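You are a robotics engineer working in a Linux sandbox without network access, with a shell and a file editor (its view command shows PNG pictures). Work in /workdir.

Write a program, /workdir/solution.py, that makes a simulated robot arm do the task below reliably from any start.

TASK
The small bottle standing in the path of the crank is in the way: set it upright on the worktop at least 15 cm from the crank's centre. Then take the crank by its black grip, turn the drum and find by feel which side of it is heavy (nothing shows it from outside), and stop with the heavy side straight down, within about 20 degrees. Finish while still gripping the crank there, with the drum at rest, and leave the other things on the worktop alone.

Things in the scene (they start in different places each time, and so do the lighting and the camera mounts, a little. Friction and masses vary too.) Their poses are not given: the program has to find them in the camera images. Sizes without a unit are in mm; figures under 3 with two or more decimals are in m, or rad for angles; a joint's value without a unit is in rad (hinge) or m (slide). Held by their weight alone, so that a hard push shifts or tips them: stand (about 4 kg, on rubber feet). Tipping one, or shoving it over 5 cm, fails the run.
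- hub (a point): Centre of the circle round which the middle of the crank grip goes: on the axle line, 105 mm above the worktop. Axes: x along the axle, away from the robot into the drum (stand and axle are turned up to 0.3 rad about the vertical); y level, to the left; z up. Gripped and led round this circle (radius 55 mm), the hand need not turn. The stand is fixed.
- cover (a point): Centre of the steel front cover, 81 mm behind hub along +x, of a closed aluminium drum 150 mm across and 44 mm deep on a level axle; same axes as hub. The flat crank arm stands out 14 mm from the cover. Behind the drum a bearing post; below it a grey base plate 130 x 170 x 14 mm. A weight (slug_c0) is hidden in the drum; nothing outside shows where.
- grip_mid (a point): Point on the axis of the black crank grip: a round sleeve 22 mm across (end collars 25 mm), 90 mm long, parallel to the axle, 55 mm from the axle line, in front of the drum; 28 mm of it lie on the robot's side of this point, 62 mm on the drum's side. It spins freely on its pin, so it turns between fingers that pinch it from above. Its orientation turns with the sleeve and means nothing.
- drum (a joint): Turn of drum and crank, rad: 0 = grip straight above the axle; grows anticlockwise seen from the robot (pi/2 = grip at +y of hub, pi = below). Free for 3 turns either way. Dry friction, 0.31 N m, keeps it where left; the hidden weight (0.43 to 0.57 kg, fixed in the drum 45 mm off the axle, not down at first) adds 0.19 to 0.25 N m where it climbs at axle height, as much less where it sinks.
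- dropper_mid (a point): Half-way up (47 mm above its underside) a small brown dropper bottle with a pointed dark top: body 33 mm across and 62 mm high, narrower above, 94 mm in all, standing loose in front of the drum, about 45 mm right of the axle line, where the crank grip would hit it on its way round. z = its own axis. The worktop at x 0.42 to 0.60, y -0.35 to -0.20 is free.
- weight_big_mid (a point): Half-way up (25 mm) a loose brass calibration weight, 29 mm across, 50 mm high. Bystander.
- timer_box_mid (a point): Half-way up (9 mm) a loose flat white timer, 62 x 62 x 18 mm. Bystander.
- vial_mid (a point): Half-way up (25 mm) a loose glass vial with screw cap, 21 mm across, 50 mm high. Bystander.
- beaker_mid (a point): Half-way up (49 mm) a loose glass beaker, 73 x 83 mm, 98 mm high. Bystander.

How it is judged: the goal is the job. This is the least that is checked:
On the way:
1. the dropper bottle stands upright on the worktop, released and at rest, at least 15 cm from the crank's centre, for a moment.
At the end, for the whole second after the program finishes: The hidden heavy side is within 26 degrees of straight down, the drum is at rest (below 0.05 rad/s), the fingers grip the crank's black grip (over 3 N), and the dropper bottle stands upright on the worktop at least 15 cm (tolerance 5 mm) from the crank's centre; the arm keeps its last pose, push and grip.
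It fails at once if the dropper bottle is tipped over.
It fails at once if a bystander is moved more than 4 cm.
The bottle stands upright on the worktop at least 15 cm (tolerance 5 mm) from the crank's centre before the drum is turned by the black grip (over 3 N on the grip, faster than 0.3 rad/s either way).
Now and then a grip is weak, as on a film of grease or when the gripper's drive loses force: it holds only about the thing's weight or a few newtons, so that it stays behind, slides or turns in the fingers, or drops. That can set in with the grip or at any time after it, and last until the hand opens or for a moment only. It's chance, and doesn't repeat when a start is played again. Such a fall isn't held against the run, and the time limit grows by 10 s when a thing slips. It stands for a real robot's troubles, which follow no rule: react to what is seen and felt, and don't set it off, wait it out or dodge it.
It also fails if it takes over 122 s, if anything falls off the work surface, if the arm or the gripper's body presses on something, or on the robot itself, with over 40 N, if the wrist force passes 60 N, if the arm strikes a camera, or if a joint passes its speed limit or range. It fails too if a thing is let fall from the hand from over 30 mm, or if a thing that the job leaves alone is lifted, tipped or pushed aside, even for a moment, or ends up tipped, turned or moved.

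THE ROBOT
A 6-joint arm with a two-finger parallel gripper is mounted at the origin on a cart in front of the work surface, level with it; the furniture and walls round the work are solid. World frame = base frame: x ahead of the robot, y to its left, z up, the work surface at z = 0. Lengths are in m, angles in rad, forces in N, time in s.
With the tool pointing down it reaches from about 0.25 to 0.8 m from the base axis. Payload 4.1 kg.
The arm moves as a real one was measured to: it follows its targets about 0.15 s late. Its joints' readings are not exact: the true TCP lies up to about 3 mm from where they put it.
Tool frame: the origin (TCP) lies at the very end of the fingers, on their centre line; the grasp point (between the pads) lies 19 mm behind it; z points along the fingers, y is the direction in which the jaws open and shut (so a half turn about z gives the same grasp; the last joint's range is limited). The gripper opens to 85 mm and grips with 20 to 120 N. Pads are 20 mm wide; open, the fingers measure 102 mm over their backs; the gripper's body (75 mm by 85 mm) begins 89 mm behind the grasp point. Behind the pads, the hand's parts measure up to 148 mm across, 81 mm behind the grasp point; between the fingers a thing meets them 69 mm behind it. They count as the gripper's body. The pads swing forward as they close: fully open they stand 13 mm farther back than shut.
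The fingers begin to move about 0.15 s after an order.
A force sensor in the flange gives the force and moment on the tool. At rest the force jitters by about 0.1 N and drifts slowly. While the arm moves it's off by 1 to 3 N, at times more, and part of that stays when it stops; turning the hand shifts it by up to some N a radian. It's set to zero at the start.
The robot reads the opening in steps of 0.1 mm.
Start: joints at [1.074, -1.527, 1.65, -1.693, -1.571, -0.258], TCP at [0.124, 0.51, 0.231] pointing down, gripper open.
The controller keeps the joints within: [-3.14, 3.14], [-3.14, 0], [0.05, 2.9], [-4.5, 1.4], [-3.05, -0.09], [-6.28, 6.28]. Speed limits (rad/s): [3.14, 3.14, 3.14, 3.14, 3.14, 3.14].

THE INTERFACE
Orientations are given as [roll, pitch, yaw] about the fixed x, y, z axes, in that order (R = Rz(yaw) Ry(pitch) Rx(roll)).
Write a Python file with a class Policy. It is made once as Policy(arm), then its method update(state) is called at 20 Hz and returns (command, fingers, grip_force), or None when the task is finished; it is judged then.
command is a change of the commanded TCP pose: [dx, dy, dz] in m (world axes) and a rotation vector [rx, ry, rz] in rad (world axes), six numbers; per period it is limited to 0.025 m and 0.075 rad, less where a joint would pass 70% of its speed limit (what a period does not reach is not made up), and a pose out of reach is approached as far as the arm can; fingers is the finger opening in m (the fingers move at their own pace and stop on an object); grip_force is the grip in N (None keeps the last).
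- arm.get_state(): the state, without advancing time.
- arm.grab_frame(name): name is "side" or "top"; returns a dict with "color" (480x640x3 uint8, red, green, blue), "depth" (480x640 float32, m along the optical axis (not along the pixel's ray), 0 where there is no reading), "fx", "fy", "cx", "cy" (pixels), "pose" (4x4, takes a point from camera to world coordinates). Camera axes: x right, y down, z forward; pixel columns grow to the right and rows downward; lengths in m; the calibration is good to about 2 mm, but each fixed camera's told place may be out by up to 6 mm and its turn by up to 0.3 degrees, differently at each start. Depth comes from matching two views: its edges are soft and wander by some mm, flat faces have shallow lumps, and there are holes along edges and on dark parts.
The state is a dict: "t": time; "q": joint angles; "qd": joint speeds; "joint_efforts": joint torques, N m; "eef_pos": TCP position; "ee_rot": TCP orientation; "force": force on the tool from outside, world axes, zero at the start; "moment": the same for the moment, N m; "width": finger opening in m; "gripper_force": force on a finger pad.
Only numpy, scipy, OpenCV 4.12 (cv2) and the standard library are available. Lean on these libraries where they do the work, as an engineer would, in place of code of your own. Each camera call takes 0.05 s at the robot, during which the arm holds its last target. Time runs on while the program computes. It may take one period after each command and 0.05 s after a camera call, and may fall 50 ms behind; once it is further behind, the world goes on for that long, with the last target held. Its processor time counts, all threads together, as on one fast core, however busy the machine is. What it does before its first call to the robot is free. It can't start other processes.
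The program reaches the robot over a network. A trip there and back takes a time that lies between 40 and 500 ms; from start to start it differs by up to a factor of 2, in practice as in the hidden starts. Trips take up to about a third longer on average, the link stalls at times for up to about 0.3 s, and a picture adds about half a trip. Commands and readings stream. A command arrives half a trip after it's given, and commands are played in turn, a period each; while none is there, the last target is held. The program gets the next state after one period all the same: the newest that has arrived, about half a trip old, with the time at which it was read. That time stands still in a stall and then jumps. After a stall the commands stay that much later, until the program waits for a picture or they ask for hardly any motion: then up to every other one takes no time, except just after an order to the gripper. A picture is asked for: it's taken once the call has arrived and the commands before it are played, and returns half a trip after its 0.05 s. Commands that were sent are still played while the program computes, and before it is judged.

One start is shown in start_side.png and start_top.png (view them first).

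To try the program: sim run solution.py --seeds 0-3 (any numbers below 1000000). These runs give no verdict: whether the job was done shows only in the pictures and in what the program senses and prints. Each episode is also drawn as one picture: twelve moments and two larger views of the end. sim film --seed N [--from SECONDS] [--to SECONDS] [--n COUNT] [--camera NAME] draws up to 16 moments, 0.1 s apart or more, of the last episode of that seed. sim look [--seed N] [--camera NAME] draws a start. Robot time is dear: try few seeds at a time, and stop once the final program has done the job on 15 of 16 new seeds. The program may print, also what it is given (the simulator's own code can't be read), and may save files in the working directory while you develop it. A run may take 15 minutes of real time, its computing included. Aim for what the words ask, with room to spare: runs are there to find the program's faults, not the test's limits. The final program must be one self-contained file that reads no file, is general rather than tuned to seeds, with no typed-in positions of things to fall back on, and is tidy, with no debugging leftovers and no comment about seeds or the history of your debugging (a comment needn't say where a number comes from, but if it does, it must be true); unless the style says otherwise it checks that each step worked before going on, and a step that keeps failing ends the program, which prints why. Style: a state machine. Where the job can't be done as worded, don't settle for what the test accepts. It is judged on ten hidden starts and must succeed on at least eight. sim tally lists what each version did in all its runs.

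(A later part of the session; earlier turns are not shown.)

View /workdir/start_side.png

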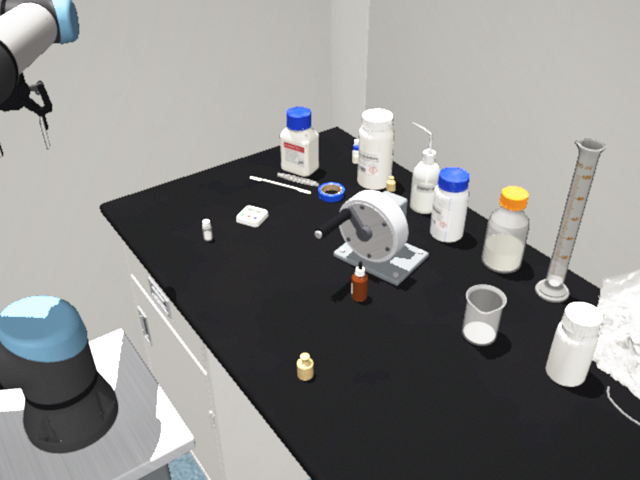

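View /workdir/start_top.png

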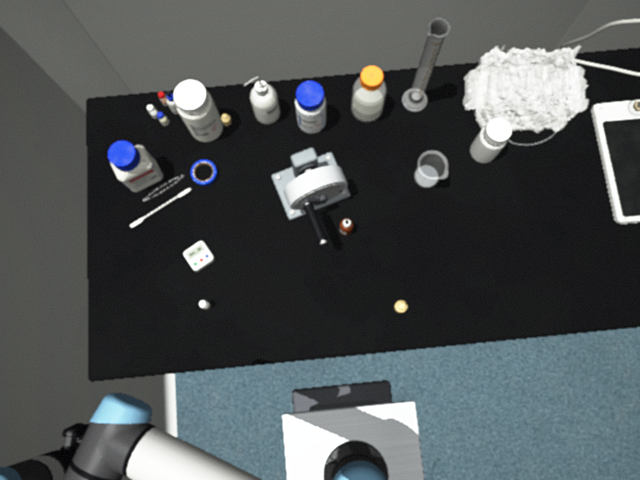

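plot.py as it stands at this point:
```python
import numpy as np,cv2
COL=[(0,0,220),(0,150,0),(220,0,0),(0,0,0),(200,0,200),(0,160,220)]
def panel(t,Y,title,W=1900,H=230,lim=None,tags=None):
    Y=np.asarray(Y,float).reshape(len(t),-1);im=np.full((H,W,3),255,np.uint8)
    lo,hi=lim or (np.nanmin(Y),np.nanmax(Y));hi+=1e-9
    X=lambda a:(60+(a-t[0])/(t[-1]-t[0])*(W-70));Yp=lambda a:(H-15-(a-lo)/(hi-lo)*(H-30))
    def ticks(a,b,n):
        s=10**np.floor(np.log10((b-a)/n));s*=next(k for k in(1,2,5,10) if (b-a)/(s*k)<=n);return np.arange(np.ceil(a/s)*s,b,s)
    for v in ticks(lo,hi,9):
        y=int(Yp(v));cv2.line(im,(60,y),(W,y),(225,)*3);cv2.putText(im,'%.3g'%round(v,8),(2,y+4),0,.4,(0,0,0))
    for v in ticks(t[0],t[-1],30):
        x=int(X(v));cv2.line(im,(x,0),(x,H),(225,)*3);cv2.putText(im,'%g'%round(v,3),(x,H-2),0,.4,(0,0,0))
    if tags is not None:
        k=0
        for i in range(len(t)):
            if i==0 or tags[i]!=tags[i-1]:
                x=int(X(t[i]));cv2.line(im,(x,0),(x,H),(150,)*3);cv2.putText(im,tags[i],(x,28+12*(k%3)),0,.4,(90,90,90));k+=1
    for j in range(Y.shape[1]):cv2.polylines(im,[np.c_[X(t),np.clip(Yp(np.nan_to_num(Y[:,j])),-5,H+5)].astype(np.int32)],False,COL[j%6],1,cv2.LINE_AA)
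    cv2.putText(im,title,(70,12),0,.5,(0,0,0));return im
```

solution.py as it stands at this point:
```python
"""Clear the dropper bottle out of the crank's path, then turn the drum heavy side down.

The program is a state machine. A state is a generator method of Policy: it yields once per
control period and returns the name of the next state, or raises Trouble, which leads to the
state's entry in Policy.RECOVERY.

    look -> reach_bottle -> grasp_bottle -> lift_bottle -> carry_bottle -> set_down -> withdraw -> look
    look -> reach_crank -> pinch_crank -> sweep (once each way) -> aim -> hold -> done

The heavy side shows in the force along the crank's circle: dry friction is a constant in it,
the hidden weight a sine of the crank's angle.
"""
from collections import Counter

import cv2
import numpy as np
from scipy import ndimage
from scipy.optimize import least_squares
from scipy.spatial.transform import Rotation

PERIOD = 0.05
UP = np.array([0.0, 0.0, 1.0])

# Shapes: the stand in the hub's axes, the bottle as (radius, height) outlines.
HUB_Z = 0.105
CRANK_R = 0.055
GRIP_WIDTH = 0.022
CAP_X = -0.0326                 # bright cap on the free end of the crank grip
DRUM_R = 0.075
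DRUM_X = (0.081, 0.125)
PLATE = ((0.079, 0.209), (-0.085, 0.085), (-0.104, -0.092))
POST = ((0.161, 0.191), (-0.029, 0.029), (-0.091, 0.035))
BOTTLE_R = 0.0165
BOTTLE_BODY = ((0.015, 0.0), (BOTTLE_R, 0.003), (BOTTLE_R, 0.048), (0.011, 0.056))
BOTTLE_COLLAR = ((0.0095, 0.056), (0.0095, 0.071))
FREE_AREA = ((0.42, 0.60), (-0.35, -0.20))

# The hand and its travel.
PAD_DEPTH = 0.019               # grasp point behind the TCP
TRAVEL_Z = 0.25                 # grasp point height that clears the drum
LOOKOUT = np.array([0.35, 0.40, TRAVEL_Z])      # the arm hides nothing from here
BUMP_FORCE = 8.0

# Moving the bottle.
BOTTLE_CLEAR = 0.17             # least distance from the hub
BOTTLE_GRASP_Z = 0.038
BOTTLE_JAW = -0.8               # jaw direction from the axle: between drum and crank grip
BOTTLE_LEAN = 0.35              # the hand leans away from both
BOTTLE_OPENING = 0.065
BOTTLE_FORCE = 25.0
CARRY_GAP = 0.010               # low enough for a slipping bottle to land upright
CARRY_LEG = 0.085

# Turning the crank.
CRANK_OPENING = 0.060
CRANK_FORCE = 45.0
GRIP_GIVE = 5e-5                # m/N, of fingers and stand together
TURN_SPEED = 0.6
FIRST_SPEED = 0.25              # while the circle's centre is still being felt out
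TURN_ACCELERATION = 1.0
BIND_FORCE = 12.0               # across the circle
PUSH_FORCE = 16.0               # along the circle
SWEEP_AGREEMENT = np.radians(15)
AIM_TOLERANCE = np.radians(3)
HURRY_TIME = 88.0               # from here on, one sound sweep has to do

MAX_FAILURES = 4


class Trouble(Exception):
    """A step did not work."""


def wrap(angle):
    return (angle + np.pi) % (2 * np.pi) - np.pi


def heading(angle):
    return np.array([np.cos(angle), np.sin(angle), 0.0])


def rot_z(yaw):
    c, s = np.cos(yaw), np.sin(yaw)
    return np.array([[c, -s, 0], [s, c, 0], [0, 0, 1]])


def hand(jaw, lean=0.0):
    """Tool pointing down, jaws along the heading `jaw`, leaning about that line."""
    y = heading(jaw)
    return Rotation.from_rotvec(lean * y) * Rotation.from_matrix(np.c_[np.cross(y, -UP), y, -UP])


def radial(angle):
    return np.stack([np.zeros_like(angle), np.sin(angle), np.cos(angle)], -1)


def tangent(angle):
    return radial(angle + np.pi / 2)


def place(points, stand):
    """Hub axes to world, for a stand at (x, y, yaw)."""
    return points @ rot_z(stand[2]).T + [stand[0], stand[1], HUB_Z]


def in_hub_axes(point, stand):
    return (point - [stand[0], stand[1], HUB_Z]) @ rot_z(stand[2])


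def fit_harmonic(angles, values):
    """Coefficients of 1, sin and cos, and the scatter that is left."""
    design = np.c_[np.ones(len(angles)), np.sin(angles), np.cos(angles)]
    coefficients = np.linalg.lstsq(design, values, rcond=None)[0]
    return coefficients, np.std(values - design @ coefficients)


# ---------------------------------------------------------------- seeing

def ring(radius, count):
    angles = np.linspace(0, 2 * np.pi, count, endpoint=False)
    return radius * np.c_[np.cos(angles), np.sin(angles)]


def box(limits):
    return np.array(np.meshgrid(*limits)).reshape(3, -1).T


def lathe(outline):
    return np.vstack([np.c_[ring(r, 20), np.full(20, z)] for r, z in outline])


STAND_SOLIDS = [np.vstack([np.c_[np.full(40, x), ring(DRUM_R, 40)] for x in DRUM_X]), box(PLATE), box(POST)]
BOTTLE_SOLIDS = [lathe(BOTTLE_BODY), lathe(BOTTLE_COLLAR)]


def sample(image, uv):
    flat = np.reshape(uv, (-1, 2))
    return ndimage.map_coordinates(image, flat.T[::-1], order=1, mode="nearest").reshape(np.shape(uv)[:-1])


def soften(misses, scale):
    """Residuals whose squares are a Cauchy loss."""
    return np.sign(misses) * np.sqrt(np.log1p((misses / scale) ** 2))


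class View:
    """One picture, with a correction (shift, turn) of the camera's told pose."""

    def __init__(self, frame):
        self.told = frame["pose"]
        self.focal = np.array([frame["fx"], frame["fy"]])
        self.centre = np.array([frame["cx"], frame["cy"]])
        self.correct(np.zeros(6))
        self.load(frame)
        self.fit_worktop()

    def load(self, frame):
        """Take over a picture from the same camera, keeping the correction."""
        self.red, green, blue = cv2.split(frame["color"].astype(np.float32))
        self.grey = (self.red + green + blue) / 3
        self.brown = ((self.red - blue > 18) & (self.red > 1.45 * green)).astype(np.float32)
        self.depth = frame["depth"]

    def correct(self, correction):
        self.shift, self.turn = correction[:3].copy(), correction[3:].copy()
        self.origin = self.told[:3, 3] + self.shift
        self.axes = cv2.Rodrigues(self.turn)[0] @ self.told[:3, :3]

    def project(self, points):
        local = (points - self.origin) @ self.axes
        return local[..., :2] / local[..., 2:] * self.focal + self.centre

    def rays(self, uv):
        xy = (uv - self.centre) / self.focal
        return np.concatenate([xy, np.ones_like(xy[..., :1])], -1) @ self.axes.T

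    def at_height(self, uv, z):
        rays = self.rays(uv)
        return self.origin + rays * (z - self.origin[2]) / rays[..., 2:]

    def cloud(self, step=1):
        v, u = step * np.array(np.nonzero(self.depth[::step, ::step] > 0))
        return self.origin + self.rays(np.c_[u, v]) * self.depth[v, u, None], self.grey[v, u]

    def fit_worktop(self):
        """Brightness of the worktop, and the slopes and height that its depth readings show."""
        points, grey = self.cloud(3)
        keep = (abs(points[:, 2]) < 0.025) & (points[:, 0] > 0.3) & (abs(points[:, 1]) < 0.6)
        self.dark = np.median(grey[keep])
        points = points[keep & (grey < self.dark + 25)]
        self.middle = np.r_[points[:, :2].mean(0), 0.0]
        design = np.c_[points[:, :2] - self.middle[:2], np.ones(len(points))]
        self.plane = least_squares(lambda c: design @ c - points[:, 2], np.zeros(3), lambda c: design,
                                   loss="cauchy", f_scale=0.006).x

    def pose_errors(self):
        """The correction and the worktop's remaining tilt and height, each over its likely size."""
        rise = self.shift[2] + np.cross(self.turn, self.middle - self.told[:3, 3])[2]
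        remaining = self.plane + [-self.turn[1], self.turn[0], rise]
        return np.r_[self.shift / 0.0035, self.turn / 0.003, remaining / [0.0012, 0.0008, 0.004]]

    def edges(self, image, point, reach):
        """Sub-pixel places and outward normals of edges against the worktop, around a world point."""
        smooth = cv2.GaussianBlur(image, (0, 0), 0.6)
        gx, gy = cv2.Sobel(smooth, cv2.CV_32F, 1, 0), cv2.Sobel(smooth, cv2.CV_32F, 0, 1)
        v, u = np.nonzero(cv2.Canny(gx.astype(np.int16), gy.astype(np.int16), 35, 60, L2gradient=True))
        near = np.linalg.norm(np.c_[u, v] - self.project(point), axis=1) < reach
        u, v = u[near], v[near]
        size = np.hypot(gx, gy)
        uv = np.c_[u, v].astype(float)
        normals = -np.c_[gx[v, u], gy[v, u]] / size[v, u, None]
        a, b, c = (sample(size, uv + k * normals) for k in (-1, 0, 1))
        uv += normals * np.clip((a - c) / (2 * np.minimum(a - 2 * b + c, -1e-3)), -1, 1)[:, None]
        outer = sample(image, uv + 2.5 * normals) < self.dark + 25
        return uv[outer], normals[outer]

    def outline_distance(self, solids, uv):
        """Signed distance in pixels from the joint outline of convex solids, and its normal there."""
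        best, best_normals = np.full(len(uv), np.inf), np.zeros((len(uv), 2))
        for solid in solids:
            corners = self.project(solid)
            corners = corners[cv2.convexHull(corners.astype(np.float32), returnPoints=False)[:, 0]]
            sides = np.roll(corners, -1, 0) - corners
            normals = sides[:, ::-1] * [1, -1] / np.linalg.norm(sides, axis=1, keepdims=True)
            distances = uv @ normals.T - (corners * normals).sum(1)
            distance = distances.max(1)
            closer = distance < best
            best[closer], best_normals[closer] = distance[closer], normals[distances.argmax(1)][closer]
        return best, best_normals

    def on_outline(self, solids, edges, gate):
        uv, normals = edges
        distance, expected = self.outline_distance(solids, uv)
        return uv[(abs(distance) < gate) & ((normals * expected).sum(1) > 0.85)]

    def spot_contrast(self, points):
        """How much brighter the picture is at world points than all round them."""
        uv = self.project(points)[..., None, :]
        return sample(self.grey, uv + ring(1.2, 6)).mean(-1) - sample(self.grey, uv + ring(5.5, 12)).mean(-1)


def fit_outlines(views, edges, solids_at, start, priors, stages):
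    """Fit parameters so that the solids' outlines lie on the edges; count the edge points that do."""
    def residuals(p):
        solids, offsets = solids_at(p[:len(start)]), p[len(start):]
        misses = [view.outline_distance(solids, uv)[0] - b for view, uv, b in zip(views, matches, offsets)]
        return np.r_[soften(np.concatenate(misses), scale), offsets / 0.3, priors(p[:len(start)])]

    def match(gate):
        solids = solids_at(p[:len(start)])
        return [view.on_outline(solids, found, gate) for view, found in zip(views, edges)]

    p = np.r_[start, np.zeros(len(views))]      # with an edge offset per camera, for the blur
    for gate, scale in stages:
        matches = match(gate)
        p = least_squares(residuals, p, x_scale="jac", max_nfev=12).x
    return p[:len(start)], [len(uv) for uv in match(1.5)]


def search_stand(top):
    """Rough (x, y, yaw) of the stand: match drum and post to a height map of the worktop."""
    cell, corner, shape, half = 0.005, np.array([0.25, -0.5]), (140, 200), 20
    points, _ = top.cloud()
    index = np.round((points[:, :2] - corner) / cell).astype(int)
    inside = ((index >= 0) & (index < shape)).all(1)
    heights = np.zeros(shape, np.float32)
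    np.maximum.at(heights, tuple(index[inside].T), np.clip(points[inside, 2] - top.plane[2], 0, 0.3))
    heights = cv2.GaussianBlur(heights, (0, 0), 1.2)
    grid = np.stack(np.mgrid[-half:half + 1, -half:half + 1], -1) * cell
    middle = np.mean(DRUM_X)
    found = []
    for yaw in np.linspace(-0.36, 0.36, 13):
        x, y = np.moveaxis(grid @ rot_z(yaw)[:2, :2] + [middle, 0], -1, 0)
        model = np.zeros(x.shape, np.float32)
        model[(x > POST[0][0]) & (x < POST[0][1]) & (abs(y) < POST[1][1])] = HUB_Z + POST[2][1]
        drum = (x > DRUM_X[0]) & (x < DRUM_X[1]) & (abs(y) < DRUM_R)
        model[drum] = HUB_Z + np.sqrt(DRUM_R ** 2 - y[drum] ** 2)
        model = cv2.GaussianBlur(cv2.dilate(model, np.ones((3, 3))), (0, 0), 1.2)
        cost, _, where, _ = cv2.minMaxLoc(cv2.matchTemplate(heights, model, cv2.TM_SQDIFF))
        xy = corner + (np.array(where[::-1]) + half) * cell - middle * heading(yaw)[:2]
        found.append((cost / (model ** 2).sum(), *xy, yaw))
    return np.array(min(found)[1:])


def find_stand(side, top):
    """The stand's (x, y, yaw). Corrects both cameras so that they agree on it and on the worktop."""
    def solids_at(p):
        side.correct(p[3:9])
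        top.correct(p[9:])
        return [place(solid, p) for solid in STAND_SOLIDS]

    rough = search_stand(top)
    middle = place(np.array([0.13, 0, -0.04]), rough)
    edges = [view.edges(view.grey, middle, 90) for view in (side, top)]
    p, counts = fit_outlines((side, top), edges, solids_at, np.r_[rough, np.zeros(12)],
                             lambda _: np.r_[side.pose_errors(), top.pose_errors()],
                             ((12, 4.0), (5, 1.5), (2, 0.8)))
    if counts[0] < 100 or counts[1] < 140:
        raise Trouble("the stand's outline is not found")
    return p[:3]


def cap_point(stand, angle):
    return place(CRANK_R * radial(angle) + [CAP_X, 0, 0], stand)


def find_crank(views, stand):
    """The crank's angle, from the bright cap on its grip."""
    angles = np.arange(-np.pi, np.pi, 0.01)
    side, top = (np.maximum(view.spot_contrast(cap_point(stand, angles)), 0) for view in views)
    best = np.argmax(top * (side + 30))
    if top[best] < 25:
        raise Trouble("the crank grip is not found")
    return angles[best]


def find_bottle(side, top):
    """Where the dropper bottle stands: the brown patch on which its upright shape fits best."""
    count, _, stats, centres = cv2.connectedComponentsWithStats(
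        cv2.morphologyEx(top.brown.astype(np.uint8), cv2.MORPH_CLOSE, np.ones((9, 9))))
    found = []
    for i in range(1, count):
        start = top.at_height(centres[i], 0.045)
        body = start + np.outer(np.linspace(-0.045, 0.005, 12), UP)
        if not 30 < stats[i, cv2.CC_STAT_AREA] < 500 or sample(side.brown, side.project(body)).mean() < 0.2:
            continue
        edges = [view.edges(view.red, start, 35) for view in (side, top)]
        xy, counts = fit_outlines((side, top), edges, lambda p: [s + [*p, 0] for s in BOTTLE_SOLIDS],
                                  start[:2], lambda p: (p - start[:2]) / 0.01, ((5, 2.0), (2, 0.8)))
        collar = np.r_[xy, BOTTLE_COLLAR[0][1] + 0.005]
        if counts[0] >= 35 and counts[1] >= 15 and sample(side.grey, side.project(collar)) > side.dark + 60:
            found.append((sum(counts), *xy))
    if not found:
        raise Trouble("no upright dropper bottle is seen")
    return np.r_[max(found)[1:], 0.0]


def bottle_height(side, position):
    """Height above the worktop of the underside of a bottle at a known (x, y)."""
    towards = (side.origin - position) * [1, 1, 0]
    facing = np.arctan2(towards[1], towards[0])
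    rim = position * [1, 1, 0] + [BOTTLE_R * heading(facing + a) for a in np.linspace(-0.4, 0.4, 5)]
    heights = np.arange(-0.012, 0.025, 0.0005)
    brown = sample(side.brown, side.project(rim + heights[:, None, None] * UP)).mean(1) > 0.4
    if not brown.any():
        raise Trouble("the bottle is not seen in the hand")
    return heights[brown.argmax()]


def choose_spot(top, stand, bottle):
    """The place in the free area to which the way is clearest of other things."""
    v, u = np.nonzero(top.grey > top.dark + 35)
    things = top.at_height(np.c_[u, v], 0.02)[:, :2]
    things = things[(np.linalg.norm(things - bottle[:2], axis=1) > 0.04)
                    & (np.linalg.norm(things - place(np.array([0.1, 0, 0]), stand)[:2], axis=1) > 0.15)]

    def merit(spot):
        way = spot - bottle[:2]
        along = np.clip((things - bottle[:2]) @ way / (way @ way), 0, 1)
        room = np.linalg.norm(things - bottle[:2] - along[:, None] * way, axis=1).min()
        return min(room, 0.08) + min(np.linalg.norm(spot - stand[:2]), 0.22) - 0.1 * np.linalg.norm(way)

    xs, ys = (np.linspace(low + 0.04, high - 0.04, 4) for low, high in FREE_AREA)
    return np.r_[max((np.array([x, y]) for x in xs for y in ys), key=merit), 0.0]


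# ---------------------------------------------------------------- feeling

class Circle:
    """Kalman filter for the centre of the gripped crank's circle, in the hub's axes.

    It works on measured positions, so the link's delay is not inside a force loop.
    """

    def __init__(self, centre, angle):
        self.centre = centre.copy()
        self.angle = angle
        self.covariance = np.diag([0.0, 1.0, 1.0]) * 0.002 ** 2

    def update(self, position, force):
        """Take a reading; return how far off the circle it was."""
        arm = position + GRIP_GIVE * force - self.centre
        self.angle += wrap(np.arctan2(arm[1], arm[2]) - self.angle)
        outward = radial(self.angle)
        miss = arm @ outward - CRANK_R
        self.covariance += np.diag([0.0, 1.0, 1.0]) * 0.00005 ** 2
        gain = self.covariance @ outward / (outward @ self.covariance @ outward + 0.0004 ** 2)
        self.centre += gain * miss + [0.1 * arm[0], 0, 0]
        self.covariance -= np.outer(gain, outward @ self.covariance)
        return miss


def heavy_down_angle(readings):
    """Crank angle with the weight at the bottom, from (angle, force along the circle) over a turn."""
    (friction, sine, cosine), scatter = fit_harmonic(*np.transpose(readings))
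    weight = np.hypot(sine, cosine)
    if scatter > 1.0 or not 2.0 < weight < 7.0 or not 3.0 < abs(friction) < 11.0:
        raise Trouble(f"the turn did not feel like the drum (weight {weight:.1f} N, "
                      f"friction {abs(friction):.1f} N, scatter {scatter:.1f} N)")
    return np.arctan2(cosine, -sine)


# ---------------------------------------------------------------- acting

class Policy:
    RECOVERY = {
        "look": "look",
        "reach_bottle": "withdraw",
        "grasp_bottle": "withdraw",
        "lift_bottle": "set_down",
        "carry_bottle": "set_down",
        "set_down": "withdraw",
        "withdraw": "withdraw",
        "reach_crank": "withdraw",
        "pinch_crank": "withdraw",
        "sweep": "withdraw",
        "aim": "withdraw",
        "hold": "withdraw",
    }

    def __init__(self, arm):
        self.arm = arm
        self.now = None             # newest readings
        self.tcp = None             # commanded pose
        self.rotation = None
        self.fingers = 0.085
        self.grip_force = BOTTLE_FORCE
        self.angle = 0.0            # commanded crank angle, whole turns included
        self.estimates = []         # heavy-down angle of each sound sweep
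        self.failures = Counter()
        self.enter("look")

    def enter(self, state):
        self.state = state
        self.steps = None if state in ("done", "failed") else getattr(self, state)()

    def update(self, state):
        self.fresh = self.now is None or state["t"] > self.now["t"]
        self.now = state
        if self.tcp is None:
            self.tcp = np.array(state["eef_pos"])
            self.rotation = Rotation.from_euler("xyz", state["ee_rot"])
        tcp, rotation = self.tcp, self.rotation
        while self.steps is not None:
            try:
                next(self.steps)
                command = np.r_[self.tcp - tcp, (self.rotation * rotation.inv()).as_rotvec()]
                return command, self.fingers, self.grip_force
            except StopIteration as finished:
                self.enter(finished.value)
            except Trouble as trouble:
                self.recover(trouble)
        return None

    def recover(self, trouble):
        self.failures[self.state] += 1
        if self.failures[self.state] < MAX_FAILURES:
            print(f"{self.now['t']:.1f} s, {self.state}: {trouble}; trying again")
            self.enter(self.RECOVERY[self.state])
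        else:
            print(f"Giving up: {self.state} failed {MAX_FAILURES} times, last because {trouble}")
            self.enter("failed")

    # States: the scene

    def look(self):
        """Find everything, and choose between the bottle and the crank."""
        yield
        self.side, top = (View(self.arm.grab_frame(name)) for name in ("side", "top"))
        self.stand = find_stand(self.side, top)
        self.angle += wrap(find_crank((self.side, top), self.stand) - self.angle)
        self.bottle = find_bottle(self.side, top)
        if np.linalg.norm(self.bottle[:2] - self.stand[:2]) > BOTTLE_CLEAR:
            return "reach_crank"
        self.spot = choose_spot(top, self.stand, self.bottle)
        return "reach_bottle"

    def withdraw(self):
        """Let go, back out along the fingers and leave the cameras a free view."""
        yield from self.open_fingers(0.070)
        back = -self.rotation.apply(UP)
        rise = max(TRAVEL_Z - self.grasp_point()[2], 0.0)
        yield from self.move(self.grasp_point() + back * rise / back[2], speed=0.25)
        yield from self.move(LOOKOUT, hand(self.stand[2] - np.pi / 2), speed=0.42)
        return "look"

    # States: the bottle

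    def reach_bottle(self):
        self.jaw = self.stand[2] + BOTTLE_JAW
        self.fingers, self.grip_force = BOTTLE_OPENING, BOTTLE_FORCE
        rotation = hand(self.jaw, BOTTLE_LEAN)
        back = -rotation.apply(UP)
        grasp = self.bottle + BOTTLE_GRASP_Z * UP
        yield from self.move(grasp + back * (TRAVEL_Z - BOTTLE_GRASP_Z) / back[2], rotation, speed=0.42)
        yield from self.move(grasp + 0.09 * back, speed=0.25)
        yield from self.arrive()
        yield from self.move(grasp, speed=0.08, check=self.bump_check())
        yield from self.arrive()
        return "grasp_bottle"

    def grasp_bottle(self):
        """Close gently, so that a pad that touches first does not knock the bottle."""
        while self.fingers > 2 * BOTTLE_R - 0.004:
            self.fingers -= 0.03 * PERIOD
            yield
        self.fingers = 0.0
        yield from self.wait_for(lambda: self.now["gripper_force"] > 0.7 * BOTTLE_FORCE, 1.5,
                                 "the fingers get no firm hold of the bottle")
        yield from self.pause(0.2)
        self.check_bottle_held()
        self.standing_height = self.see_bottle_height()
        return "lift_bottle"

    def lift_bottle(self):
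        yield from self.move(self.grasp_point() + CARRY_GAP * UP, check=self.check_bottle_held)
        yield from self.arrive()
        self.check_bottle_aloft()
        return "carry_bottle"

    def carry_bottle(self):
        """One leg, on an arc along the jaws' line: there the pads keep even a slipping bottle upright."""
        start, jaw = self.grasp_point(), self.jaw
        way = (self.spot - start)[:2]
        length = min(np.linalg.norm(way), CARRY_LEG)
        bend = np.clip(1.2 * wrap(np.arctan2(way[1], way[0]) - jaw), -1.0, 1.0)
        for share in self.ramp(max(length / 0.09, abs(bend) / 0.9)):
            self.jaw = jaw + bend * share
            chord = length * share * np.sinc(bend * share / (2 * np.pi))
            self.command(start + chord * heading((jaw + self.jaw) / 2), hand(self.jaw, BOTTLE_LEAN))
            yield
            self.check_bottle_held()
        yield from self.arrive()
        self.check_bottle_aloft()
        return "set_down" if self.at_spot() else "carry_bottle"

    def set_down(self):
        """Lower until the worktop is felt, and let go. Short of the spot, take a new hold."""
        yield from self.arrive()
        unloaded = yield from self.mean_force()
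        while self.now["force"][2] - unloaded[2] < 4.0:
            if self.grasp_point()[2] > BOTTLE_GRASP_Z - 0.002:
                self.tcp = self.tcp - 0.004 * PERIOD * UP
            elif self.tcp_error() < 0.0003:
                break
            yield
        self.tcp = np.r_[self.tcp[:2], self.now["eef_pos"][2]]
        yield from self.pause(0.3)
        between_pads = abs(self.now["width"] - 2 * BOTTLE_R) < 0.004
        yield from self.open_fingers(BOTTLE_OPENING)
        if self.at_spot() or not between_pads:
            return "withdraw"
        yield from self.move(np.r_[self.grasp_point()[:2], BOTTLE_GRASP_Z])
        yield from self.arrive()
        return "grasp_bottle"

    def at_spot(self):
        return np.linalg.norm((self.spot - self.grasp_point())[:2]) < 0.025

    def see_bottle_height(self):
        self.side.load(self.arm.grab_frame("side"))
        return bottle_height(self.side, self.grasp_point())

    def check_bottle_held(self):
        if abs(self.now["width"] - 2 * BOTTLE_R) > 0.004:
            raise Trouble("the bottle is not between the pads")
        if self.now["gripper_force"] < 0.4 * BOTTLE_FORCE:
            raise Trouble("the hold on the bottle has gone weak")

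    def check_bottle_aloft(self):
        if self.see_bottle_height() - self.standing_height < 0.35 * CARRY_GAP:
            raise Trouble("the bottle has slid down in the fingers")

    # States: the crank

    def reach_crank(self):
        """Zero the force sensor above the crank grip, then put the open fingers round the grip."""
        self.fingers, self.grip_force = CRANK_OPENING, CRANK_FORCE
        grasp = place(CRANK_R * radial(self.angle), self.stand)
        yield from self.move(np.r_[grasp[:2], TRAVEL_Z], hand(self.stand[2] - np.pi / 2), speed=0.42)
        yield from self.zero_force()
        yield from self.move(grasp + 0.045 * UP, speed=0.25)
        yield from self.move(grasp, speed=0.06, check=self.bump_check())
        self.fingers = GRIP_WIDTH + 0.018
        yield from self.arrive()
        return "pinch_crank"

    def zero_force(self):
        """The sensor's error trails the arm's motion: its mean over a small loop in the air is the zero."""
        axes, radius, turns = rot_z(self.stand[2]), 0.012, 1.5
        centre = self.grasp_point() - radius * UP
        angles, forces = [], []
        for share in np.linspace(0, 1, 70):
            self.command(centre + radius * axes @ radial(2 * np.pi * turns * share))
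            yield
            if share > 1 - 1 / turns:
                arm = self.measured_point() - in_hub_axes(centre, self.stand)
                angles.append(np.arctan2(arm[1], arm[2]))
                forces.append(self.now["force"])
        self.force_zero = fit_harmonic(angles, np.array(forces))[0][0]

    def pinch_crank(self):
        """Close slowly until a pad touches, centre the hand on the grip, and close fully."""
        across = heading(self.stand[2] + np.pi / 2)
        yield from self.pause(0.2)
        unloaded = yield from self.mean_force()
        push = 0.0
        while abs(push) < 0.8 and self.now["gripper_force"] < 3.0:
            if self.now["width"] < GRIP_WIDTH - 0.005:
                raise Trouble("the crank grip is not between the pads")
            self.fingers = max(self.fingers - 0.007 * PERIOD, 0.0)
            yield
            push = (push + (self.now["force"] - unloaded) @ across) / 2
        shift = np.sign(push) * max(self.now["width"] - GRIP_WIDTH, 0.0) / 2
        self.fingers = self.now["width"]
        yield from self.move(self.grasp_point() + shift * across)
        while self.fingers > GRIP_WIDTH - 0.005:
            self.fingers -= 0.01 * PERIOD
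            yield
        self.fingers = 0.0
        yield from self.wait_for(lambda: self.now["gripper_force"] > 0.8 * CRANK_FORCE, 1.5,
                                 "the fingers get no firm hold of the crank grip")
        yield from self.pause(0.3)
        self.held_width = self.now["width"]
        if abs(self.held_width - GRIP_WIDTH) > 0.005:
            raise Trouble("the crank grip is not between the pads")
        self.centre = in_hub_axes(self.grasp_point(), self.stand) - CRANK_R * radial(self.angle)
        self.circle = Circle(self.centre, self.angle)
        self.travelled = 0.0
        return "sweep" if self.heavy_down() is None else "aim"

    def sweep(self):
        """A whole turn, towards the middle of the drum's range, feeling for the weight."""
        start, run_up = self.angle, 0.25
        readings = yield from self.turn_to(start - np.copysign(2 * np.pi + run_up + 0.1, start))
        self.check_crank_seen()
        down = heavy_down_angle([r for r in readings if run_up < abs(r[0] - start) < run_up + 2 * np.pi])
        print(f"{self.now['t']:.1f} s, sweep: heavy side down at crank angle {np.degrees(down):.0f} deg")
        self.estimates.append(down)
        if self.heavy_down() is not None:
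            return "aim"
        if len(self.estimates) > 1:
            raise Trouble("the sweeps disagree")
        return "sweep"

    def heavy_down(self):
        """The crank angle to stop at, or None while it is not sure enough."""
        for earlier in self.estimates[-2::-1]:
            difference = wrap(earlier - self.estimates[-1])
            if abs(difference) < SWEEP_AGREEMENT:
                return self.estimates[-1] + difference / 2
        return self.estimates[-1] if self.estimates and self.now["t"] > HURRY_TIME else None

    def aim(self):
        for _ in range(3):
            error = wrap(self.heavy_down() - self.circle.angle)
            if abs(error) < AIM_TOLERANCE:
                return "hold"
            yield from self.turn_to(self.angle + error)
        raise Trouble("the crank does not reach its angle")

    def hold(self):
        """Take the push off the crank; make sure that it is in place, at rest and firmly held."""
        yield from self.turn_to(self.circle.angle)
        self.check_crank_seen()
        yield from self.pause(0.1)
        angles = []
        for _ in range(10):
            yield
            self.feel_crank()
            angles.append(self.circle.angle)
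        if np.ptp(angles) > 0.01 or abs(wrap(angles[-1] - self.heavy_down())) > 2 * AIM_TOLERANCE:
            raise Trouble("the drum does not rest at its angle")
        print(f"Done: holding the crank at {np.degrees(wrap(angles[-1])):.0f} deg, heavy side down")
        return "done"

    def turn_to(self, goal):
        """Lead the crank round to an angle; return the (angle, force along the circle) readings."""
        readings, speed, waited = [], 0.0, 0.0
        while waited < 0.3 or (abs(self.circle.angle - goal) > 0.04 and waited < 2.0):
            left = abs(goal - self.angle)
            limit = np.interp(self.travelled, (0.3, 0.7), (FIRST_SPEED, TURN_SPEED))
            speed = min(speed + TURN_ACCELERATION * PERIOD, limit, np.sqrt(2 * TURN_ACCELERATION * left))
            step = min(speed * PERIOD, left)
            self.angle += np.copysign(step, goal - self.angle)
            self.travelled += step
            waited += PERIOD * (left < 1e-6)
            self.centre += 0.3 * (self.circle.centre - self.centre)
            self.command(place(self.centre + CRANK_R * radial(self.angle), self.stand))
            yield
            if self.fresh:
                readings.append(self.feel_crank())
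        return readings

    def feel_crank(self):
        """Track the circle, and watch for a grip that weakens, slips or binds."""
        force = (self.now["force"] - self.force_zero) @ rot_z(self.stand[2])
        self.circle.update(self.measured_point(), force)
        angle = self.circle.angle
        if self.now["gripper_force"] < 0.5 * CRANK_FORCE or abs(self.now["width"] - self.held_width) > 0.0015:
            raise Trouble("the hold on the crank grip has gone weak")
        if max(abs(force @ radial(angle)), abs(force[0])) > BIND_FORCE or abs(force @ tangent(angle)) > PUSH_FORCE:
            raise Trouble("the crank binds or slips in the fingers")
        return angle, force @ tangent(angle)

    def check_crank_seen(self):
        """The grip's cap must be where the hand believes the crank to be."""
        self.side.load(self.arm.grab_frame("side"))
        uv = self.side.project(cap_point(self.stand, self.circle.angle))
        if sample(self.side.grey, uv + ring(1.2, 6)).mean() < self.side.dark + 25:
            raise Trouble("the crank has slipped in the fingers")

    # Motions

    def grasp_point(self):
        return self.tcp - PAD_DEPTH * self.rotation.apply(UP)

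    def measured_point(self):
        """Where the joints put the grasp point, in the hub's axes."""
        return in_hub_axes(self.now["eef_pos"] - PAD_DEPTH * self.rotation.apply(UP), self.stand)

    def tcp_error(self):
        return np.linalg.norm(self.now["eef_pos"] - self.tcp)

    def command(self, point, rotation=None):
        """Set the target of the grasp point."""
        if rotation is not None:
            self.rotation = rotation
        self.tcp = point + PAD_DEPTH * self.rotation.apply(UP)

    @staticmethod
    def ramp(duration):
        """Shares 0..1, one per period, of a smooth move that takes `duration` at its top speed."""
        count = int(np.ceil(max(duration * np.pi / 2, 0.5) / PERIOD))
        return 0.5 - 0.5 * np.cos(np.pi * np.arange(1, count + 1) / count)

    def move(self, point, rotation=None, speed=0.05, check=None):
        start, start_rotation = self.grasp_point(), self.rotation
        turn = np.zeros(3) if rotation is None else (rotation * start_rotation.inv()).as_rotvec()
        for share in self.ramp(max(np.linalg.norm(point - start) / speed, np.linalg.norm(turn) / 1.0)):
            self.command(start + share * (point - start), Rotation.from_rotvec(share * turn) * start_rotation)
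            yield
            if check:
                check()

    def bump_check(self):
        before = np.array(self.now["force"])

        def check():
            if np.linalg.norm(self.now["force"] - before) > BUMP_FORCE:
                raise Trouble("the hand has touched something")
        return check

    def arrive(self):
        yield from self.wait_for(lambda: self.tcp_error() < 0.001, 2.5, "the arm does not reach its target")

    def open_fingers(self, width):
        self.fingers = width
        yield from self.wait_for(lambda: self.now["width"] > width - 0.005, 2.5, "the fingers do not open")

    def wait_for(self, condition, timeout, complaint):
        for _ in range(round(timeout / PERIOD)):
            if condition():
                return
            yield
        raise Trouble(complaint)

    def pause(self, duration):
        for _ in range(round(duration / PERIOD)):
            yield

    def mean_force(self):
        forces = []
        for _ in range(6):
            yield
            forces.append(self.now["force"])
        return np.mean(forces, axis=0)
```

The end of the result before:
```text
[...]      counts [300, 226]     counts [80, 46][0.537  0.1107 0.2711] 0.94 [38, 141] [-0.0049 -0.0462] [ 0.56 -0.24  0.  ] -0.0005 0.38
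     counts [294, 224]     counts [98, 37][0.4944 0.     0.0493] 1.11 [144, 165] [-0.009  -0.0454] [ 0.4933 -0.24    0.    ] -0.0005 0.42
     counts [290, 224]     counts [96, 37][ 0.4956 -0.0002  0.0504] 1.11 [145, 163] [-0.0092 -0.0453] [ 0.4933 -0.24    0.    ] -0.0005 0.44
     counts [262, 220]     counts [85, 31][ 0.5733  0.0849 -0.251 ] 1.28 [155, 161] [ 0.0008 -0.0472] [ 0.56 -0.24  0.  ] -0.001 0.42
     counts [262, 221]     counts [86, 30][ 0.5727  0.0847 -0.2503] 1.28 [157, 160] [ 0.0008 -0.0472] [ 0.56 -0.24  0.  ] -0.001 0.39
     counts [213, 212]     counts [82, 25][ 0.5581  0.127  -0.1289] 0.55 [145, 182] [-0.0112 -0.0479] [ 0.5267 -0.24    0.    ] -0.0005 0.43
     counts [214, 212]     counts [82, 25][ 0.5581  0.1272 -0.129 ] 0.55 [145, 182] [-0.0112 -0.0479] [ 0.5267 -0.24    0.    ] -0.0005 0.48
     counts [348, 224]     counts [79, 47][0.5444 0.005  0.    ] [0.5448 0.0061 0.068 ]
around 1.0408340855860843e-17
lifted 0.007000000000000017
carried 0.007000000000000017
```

```bash
cd /workdir; sed -i 's/counts\[1\] >= 15 and/counts[1] >= 8 and/' solution.py; cat > wrap.py <<'E'

import pickle as _pk
_Base=Policy
class Policy(_Base):
    def __init__(s,arm):
        s.log=[];s.notes=[];s.pics=[];s.real=arm;super().__init__(s)
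    def grab_frame(s,n):
        f=s.real.grab_frame(n);s.pics.append((s.now['t'],s.state,n,f));return f
    def see_bottle_height(s):
        h=super().see_bottle_height();s.notes.append(round(h*1e3,1));return h
    def tamper(s,st): return st
    def tamper_out(s,out): return out
    def update(s,st):
        out=super().update(s.tamper(st))
        c=getattr(s,'circle',None)
        s.log.append(dict(st,tag=s.state,cmd=s.tcp.copy(),wc=s.fingers,ang=s.angle,stand=getattr(s,'stand',np.zeros(3)),F0=getattr(s,'force_zero',np.zeros(3)),cc=c.centre.copy() if c else np.zeros(3),ca=c.angle if c else 0))
        if out is None:
            _pk.dump((s.log,s.pics,s.notes,s.estimates),open('/workdir/data/run_%05d.pkl'%(s.log[3]['stand'][0]*1e5),'wb'));print('log',int(s.log[3]['stand'][0]*1e5),s.notes)
            return None
        return s.tamper_out(out)
E
cat > ev.py <<'E'
from plot import *;from solution import *;import pickle,sys
np.set_printoptions(precision=2,suppress=True,linewidth=200)
def ev(fn,draw=None):
    log,pics,notes,est=pickle.load(open(fn,'rb'))
    G=lambda k:np.array([l[k] for l in log]);t=G('t');tag=G('tag');st=G('stand');q=G('q');qd=G('qd');tau=G('joint_efforts');th=G('ca')
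    F=np.array([(l['force']-l['F0'])@rot_z(l['stand'][2]) for l in log]);Ft=(F*tangent(th)).sum(1);Fr=(F*radial(th)).sum(1)
    turn=np.isin(tag,['sweep','aim','hold'])
    if turn.any():
        z=(tag=='pinch_crank')&(G('width')>.033)
        t4=tau[z,3].mean();b=((tau[z,2]-tau[z,3])/np.cos(q[z,1]+q[z,2])).mean()
        free=(abs(qd).max(1)<.004)&np.isin(tag,['look','pinch_crank','reach_bottle','grasp_bottle'])&(G('width')>.04)|z
        c2=np.cos(q[free,1]);a=((tau[free,1]-tau[free,2])@c2)/(c2@c2)
        ext=tau.copy();ext[:,3]-=t4;ext[:,2]-=t4+b*np.cos(q[:,1]+q[:,2]);ext[:,1]-=t4+b*np.cos(q[:,1]+q[:,2])+a*np.cos(q[:,1])
        w=np.gradient(ndimage.gaussian_filter1d(th,1.5),.05);m=turn&(abs(abs(w)-.6)<.06)
        Fj=-(ext*qd).sum(1)/np.where(m,w,np.nan)/.055
        X=np.c_[np.sign(w),np.sin(th),np.cos(th)][m];c=least_squares(lambda c:X@c-Fj[m],np.zeros(3),loss='cauchy',f_scale=.3).x;d=np.arctan2(c[2],-c[1])
        print(fn[-9:-4],tag[-1],'T %.0f'%t[-1],'start %.2f'%G('ang')[3],'est',np.degrees(est),'torque-down %.1f err %.1f'%(np.degrees(d),np.degrees(wrap(th[-1]-d))),'fric %.1f amp %.1f'%(-c[0],np.hypot(*c[1:])),'max Fx Fr Ft',abs(np.c_[F[:,0],Fr,Ft][turn]).max(0),'centre',G('cc')[-1]*1e3,'gf %.0f'%log[-1]['gripper_force'],notes)
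    if draw:
        Fw=G('force');cv2.imwrite(draw,np.vstack([panel(t,Fw,'F',tags=tag,H=330),panel(t,np.c_[F[:,0],Fr,Ft]*turn[:,None],'Fx Fr Ft',H=300),panel(t,G('cc')*1e3,'centre'),panel(t,np.c_[G('width')*1e3,G('gripper_force'),G('wc')*1e3],'w'),panel(t,np.c_[th,G('ang')],'angle')]))
if __name__=='__main__':
    for i,f in enumerate(sys.argv[1:]):ev(f,'v%d.png'%i if i<4 else None)
E
cat solution.py wrap.py > dev.py; sim run dev.py --seeds 1-3; ls data/run*; python3 ev.py data/run*
```

```text
seed 1: ran (71.71 s, 0.55 s of it while the program computed)
  peaks (forces smoothed over 0.04 s; joint_speed as a share of its limit): {'wrist_N': 11.6, 'joint_speed': 0.41}
  printed:
    52.6 s, sweep: heavy side down at crank angle -14 deg
    64.8 s, sweep: heavy side down at crank angle -13 deg
    Done: holding the crank at -14 deg, heavy side down
    log 53559 [np.float64(-0.5), np.float64(8.5), np.float64(8.0), np.float64(8.0), np.float64(8.0), np.float64(8.0)]
seed 2: ran (71.44 s, 0.57 s of it while the program computed)
  peaks (forces smoothed over 0.04 s; joint_speed as a share of its limit): {'wrist_N': 12.49, 'joint_speed': 0.46}
  printed:
    50.5 s, sweep: heavy side down at crank angle -164 deg
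    62.8 s, sweep: heavy side down at crank angle -166 deg
    Done: holding the crank at -165 deg, heavy side down
    log 51417 [np.float64(0.0), np.float64(8.0), np.float64(8.5), np.float64(9.5), np.float64(9.5)]
seed 3: ran (78.31 s, 0.61 s of it while the program computed)
  peaks (forces smoothed over 0.04 s; joint_speed as a share of its limit): {'wrist_N': 17.86, 'joint_speed': 0.5}
  printed:
    9.8 s, lift_bottle: the hold on the bottle has gone weak; trying again
    57.7 s, sweep: heavy side down at crank angle -33 deg
    70.2 s, sweep: heavy side down at crank angle -30 deg
    Done: holding the crank at -32 deg, heavy side down
    log 49458 [np.float64(-0.5), np.float64(-0.5), np.float64(9.5), np.float64(9.0), np.float64(9.5), np.float64(10.0)]
seed 1 drawn, picture: /workdir/pics/film_10_1.png
seed 2 drawn, picture: /workdir/pics/film_10_2.png
seed 3 drawn, picture: /workdir/pics/film_10_3.png
3 run
data/run_49458.pkl
data/run_51417.pkl
data/run_53559.pkl
49458 done T 77 start 1.11 est [-33.16 -29.96] torque-down -32.2 err -0.0 fric 5.8 amp 4.0 max Fx Fr Ft [ 6.41  4.64 10.41] centre [0.06 0.17 2.12] gf 44 [np.float64(-0.5), np.float64(-0.5), np.float64(9.5), np.float64(9.0), np.float64(9.5), np.float64(10.0)]
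51417 done T 70 start 0.76 est [-164.1  -165.84] torque-down -162.4 err -2.8 fric 5.8 amp 3.9 max Fx Fr Ft [ 4.48  4.25 10.69] centre [ 0.36  1.29 -0.16] gf 45 [np.float64(0.0), np.float64(8.0), np.float64(8.5), np.float64(9.5), np.float64(9.5)]
53559 done T 70 start 0.93 est [-13.91 -13.16] torque-down -11.7 err -2.0 fric 5.7 amp 4.4 max Fx Fr Ft [ 5.44  4.3  10.98] centre [-0.06  0.64  1.9 ] gf 45 [np.float64(-0.5), np.float64(8.5), np.float64(8.0), np.float64(8.0), np.float64(8.0), np.float64(8.0)]
```

View /workdir/v0.png

View /workdir/pics/film_10_3.png

```bash
cd /workdir; sim tally; cat > pics.py <<'E'
from solution import *;import pickle,sys
rows=[]
for fn in sys.argv[1:]:
    log,pics,notes,est=pickle.load(open(fn,'rb'));row=[];t=np.array([l['t'] for l in log])
    for T,st,n,f in pics:
        if st=='look':continue
        v=View(f);l=log[min(np.searchsorted(t,T),len(t)-1)];c=v.project(l['eef_pos']).astype(int)-[45,55]
        im=cv2.resize((255*(f['color'][c[1]:c[1]+90,c[0]:c[0]+90,::-1]/255)**.6).astype(np.uint8),(210,210),interpolation=cv2.INTER_CUBIC);cv2.putText(im,'%.1f %s'%(T,st),(2,12),0,.45,(0,255,0));row.append(im)
    row=(row+[np.zeros((210,210,3),np.uint8)]*9)[:9];rows.append(np.hstack(row))
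cv2.imwrite('p.png',np.vstack(rows))
E
python3 pics.py data/run*
```

View /workdir/p.png

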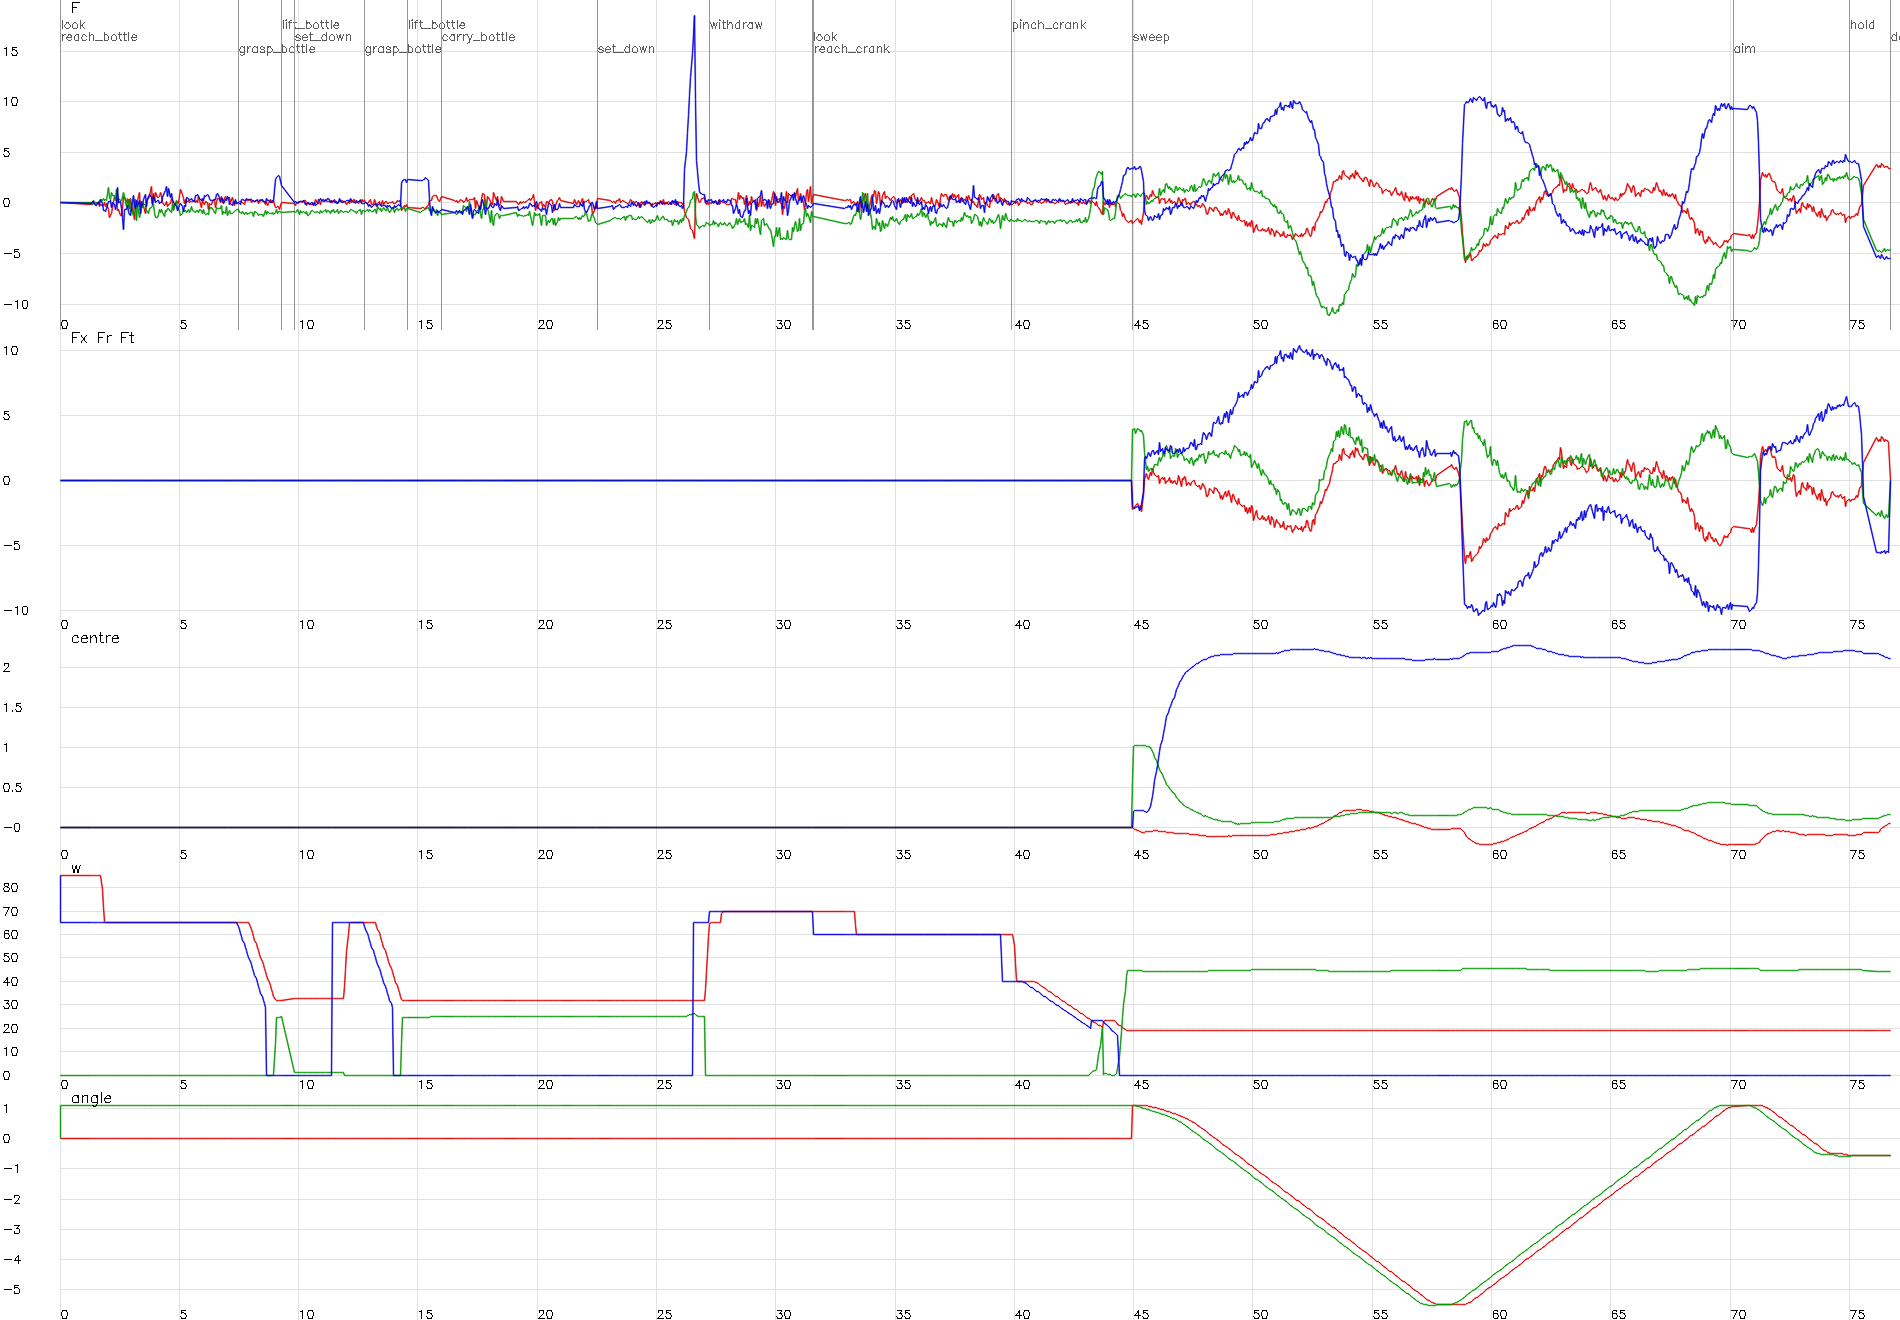

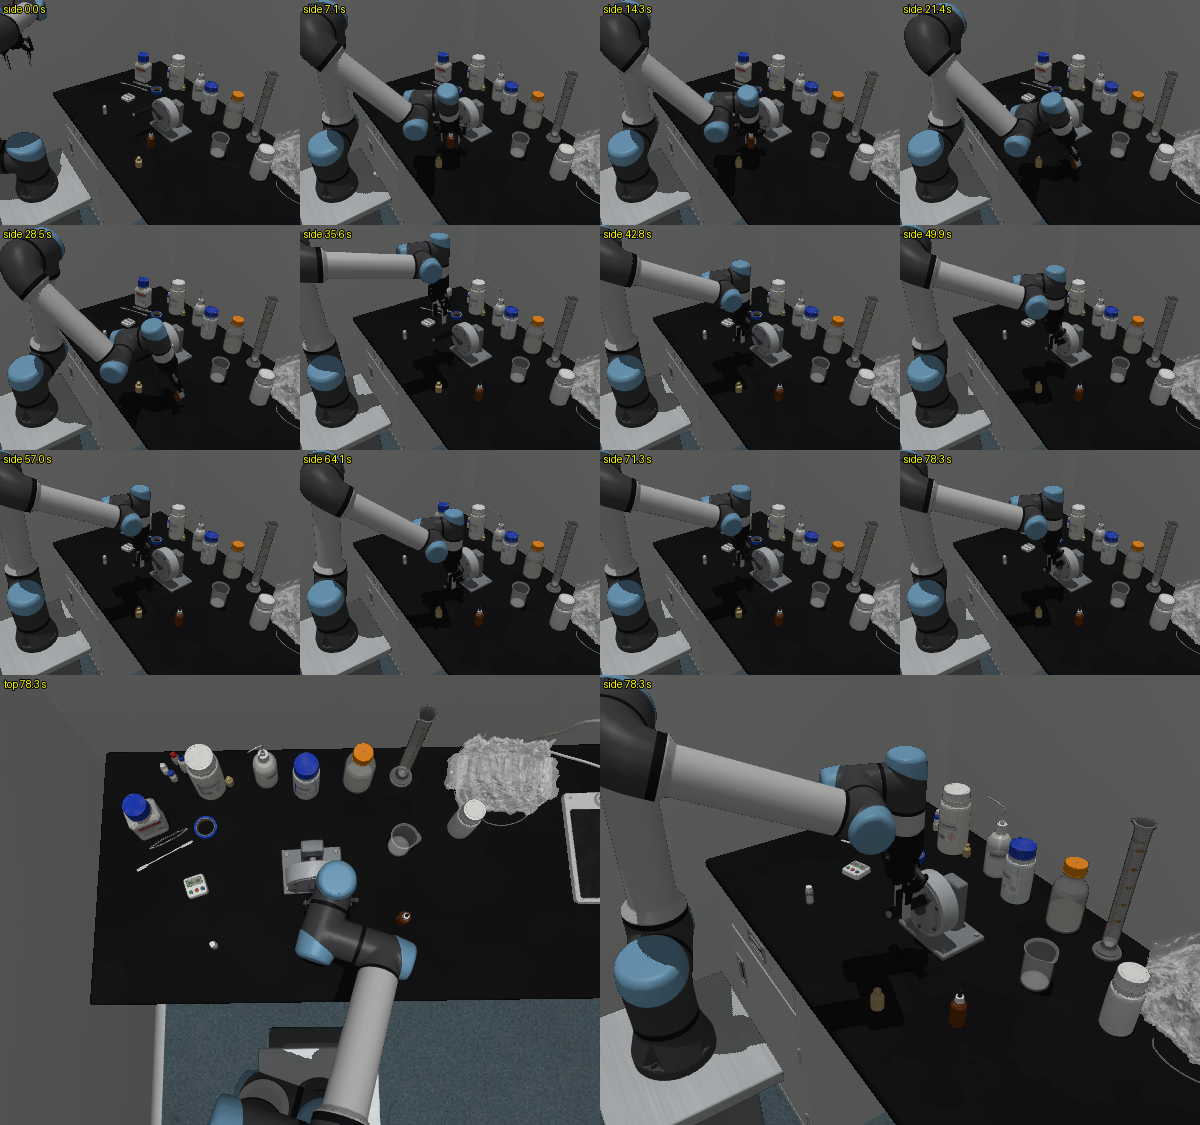

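```text
version 1, grab.py: 6 runs, on seeds 0-5; peak wrist force 0 N, highest fall 0 mm, largest shift of a thing to be left alone 0 mm
version 2, exp.py: 1 runs, on seeds 0; peak wrist force 24 N, highest fall 0 mm, largest shift of a thing to be left alone 0 mm
version 3, dev.py: 3 runs, on seeds 1-3; peak wrist force 18 N, highest fall 0 mm, largest shift of a thing to be left alone 0 mm
The program as it stands hasn't run.
```

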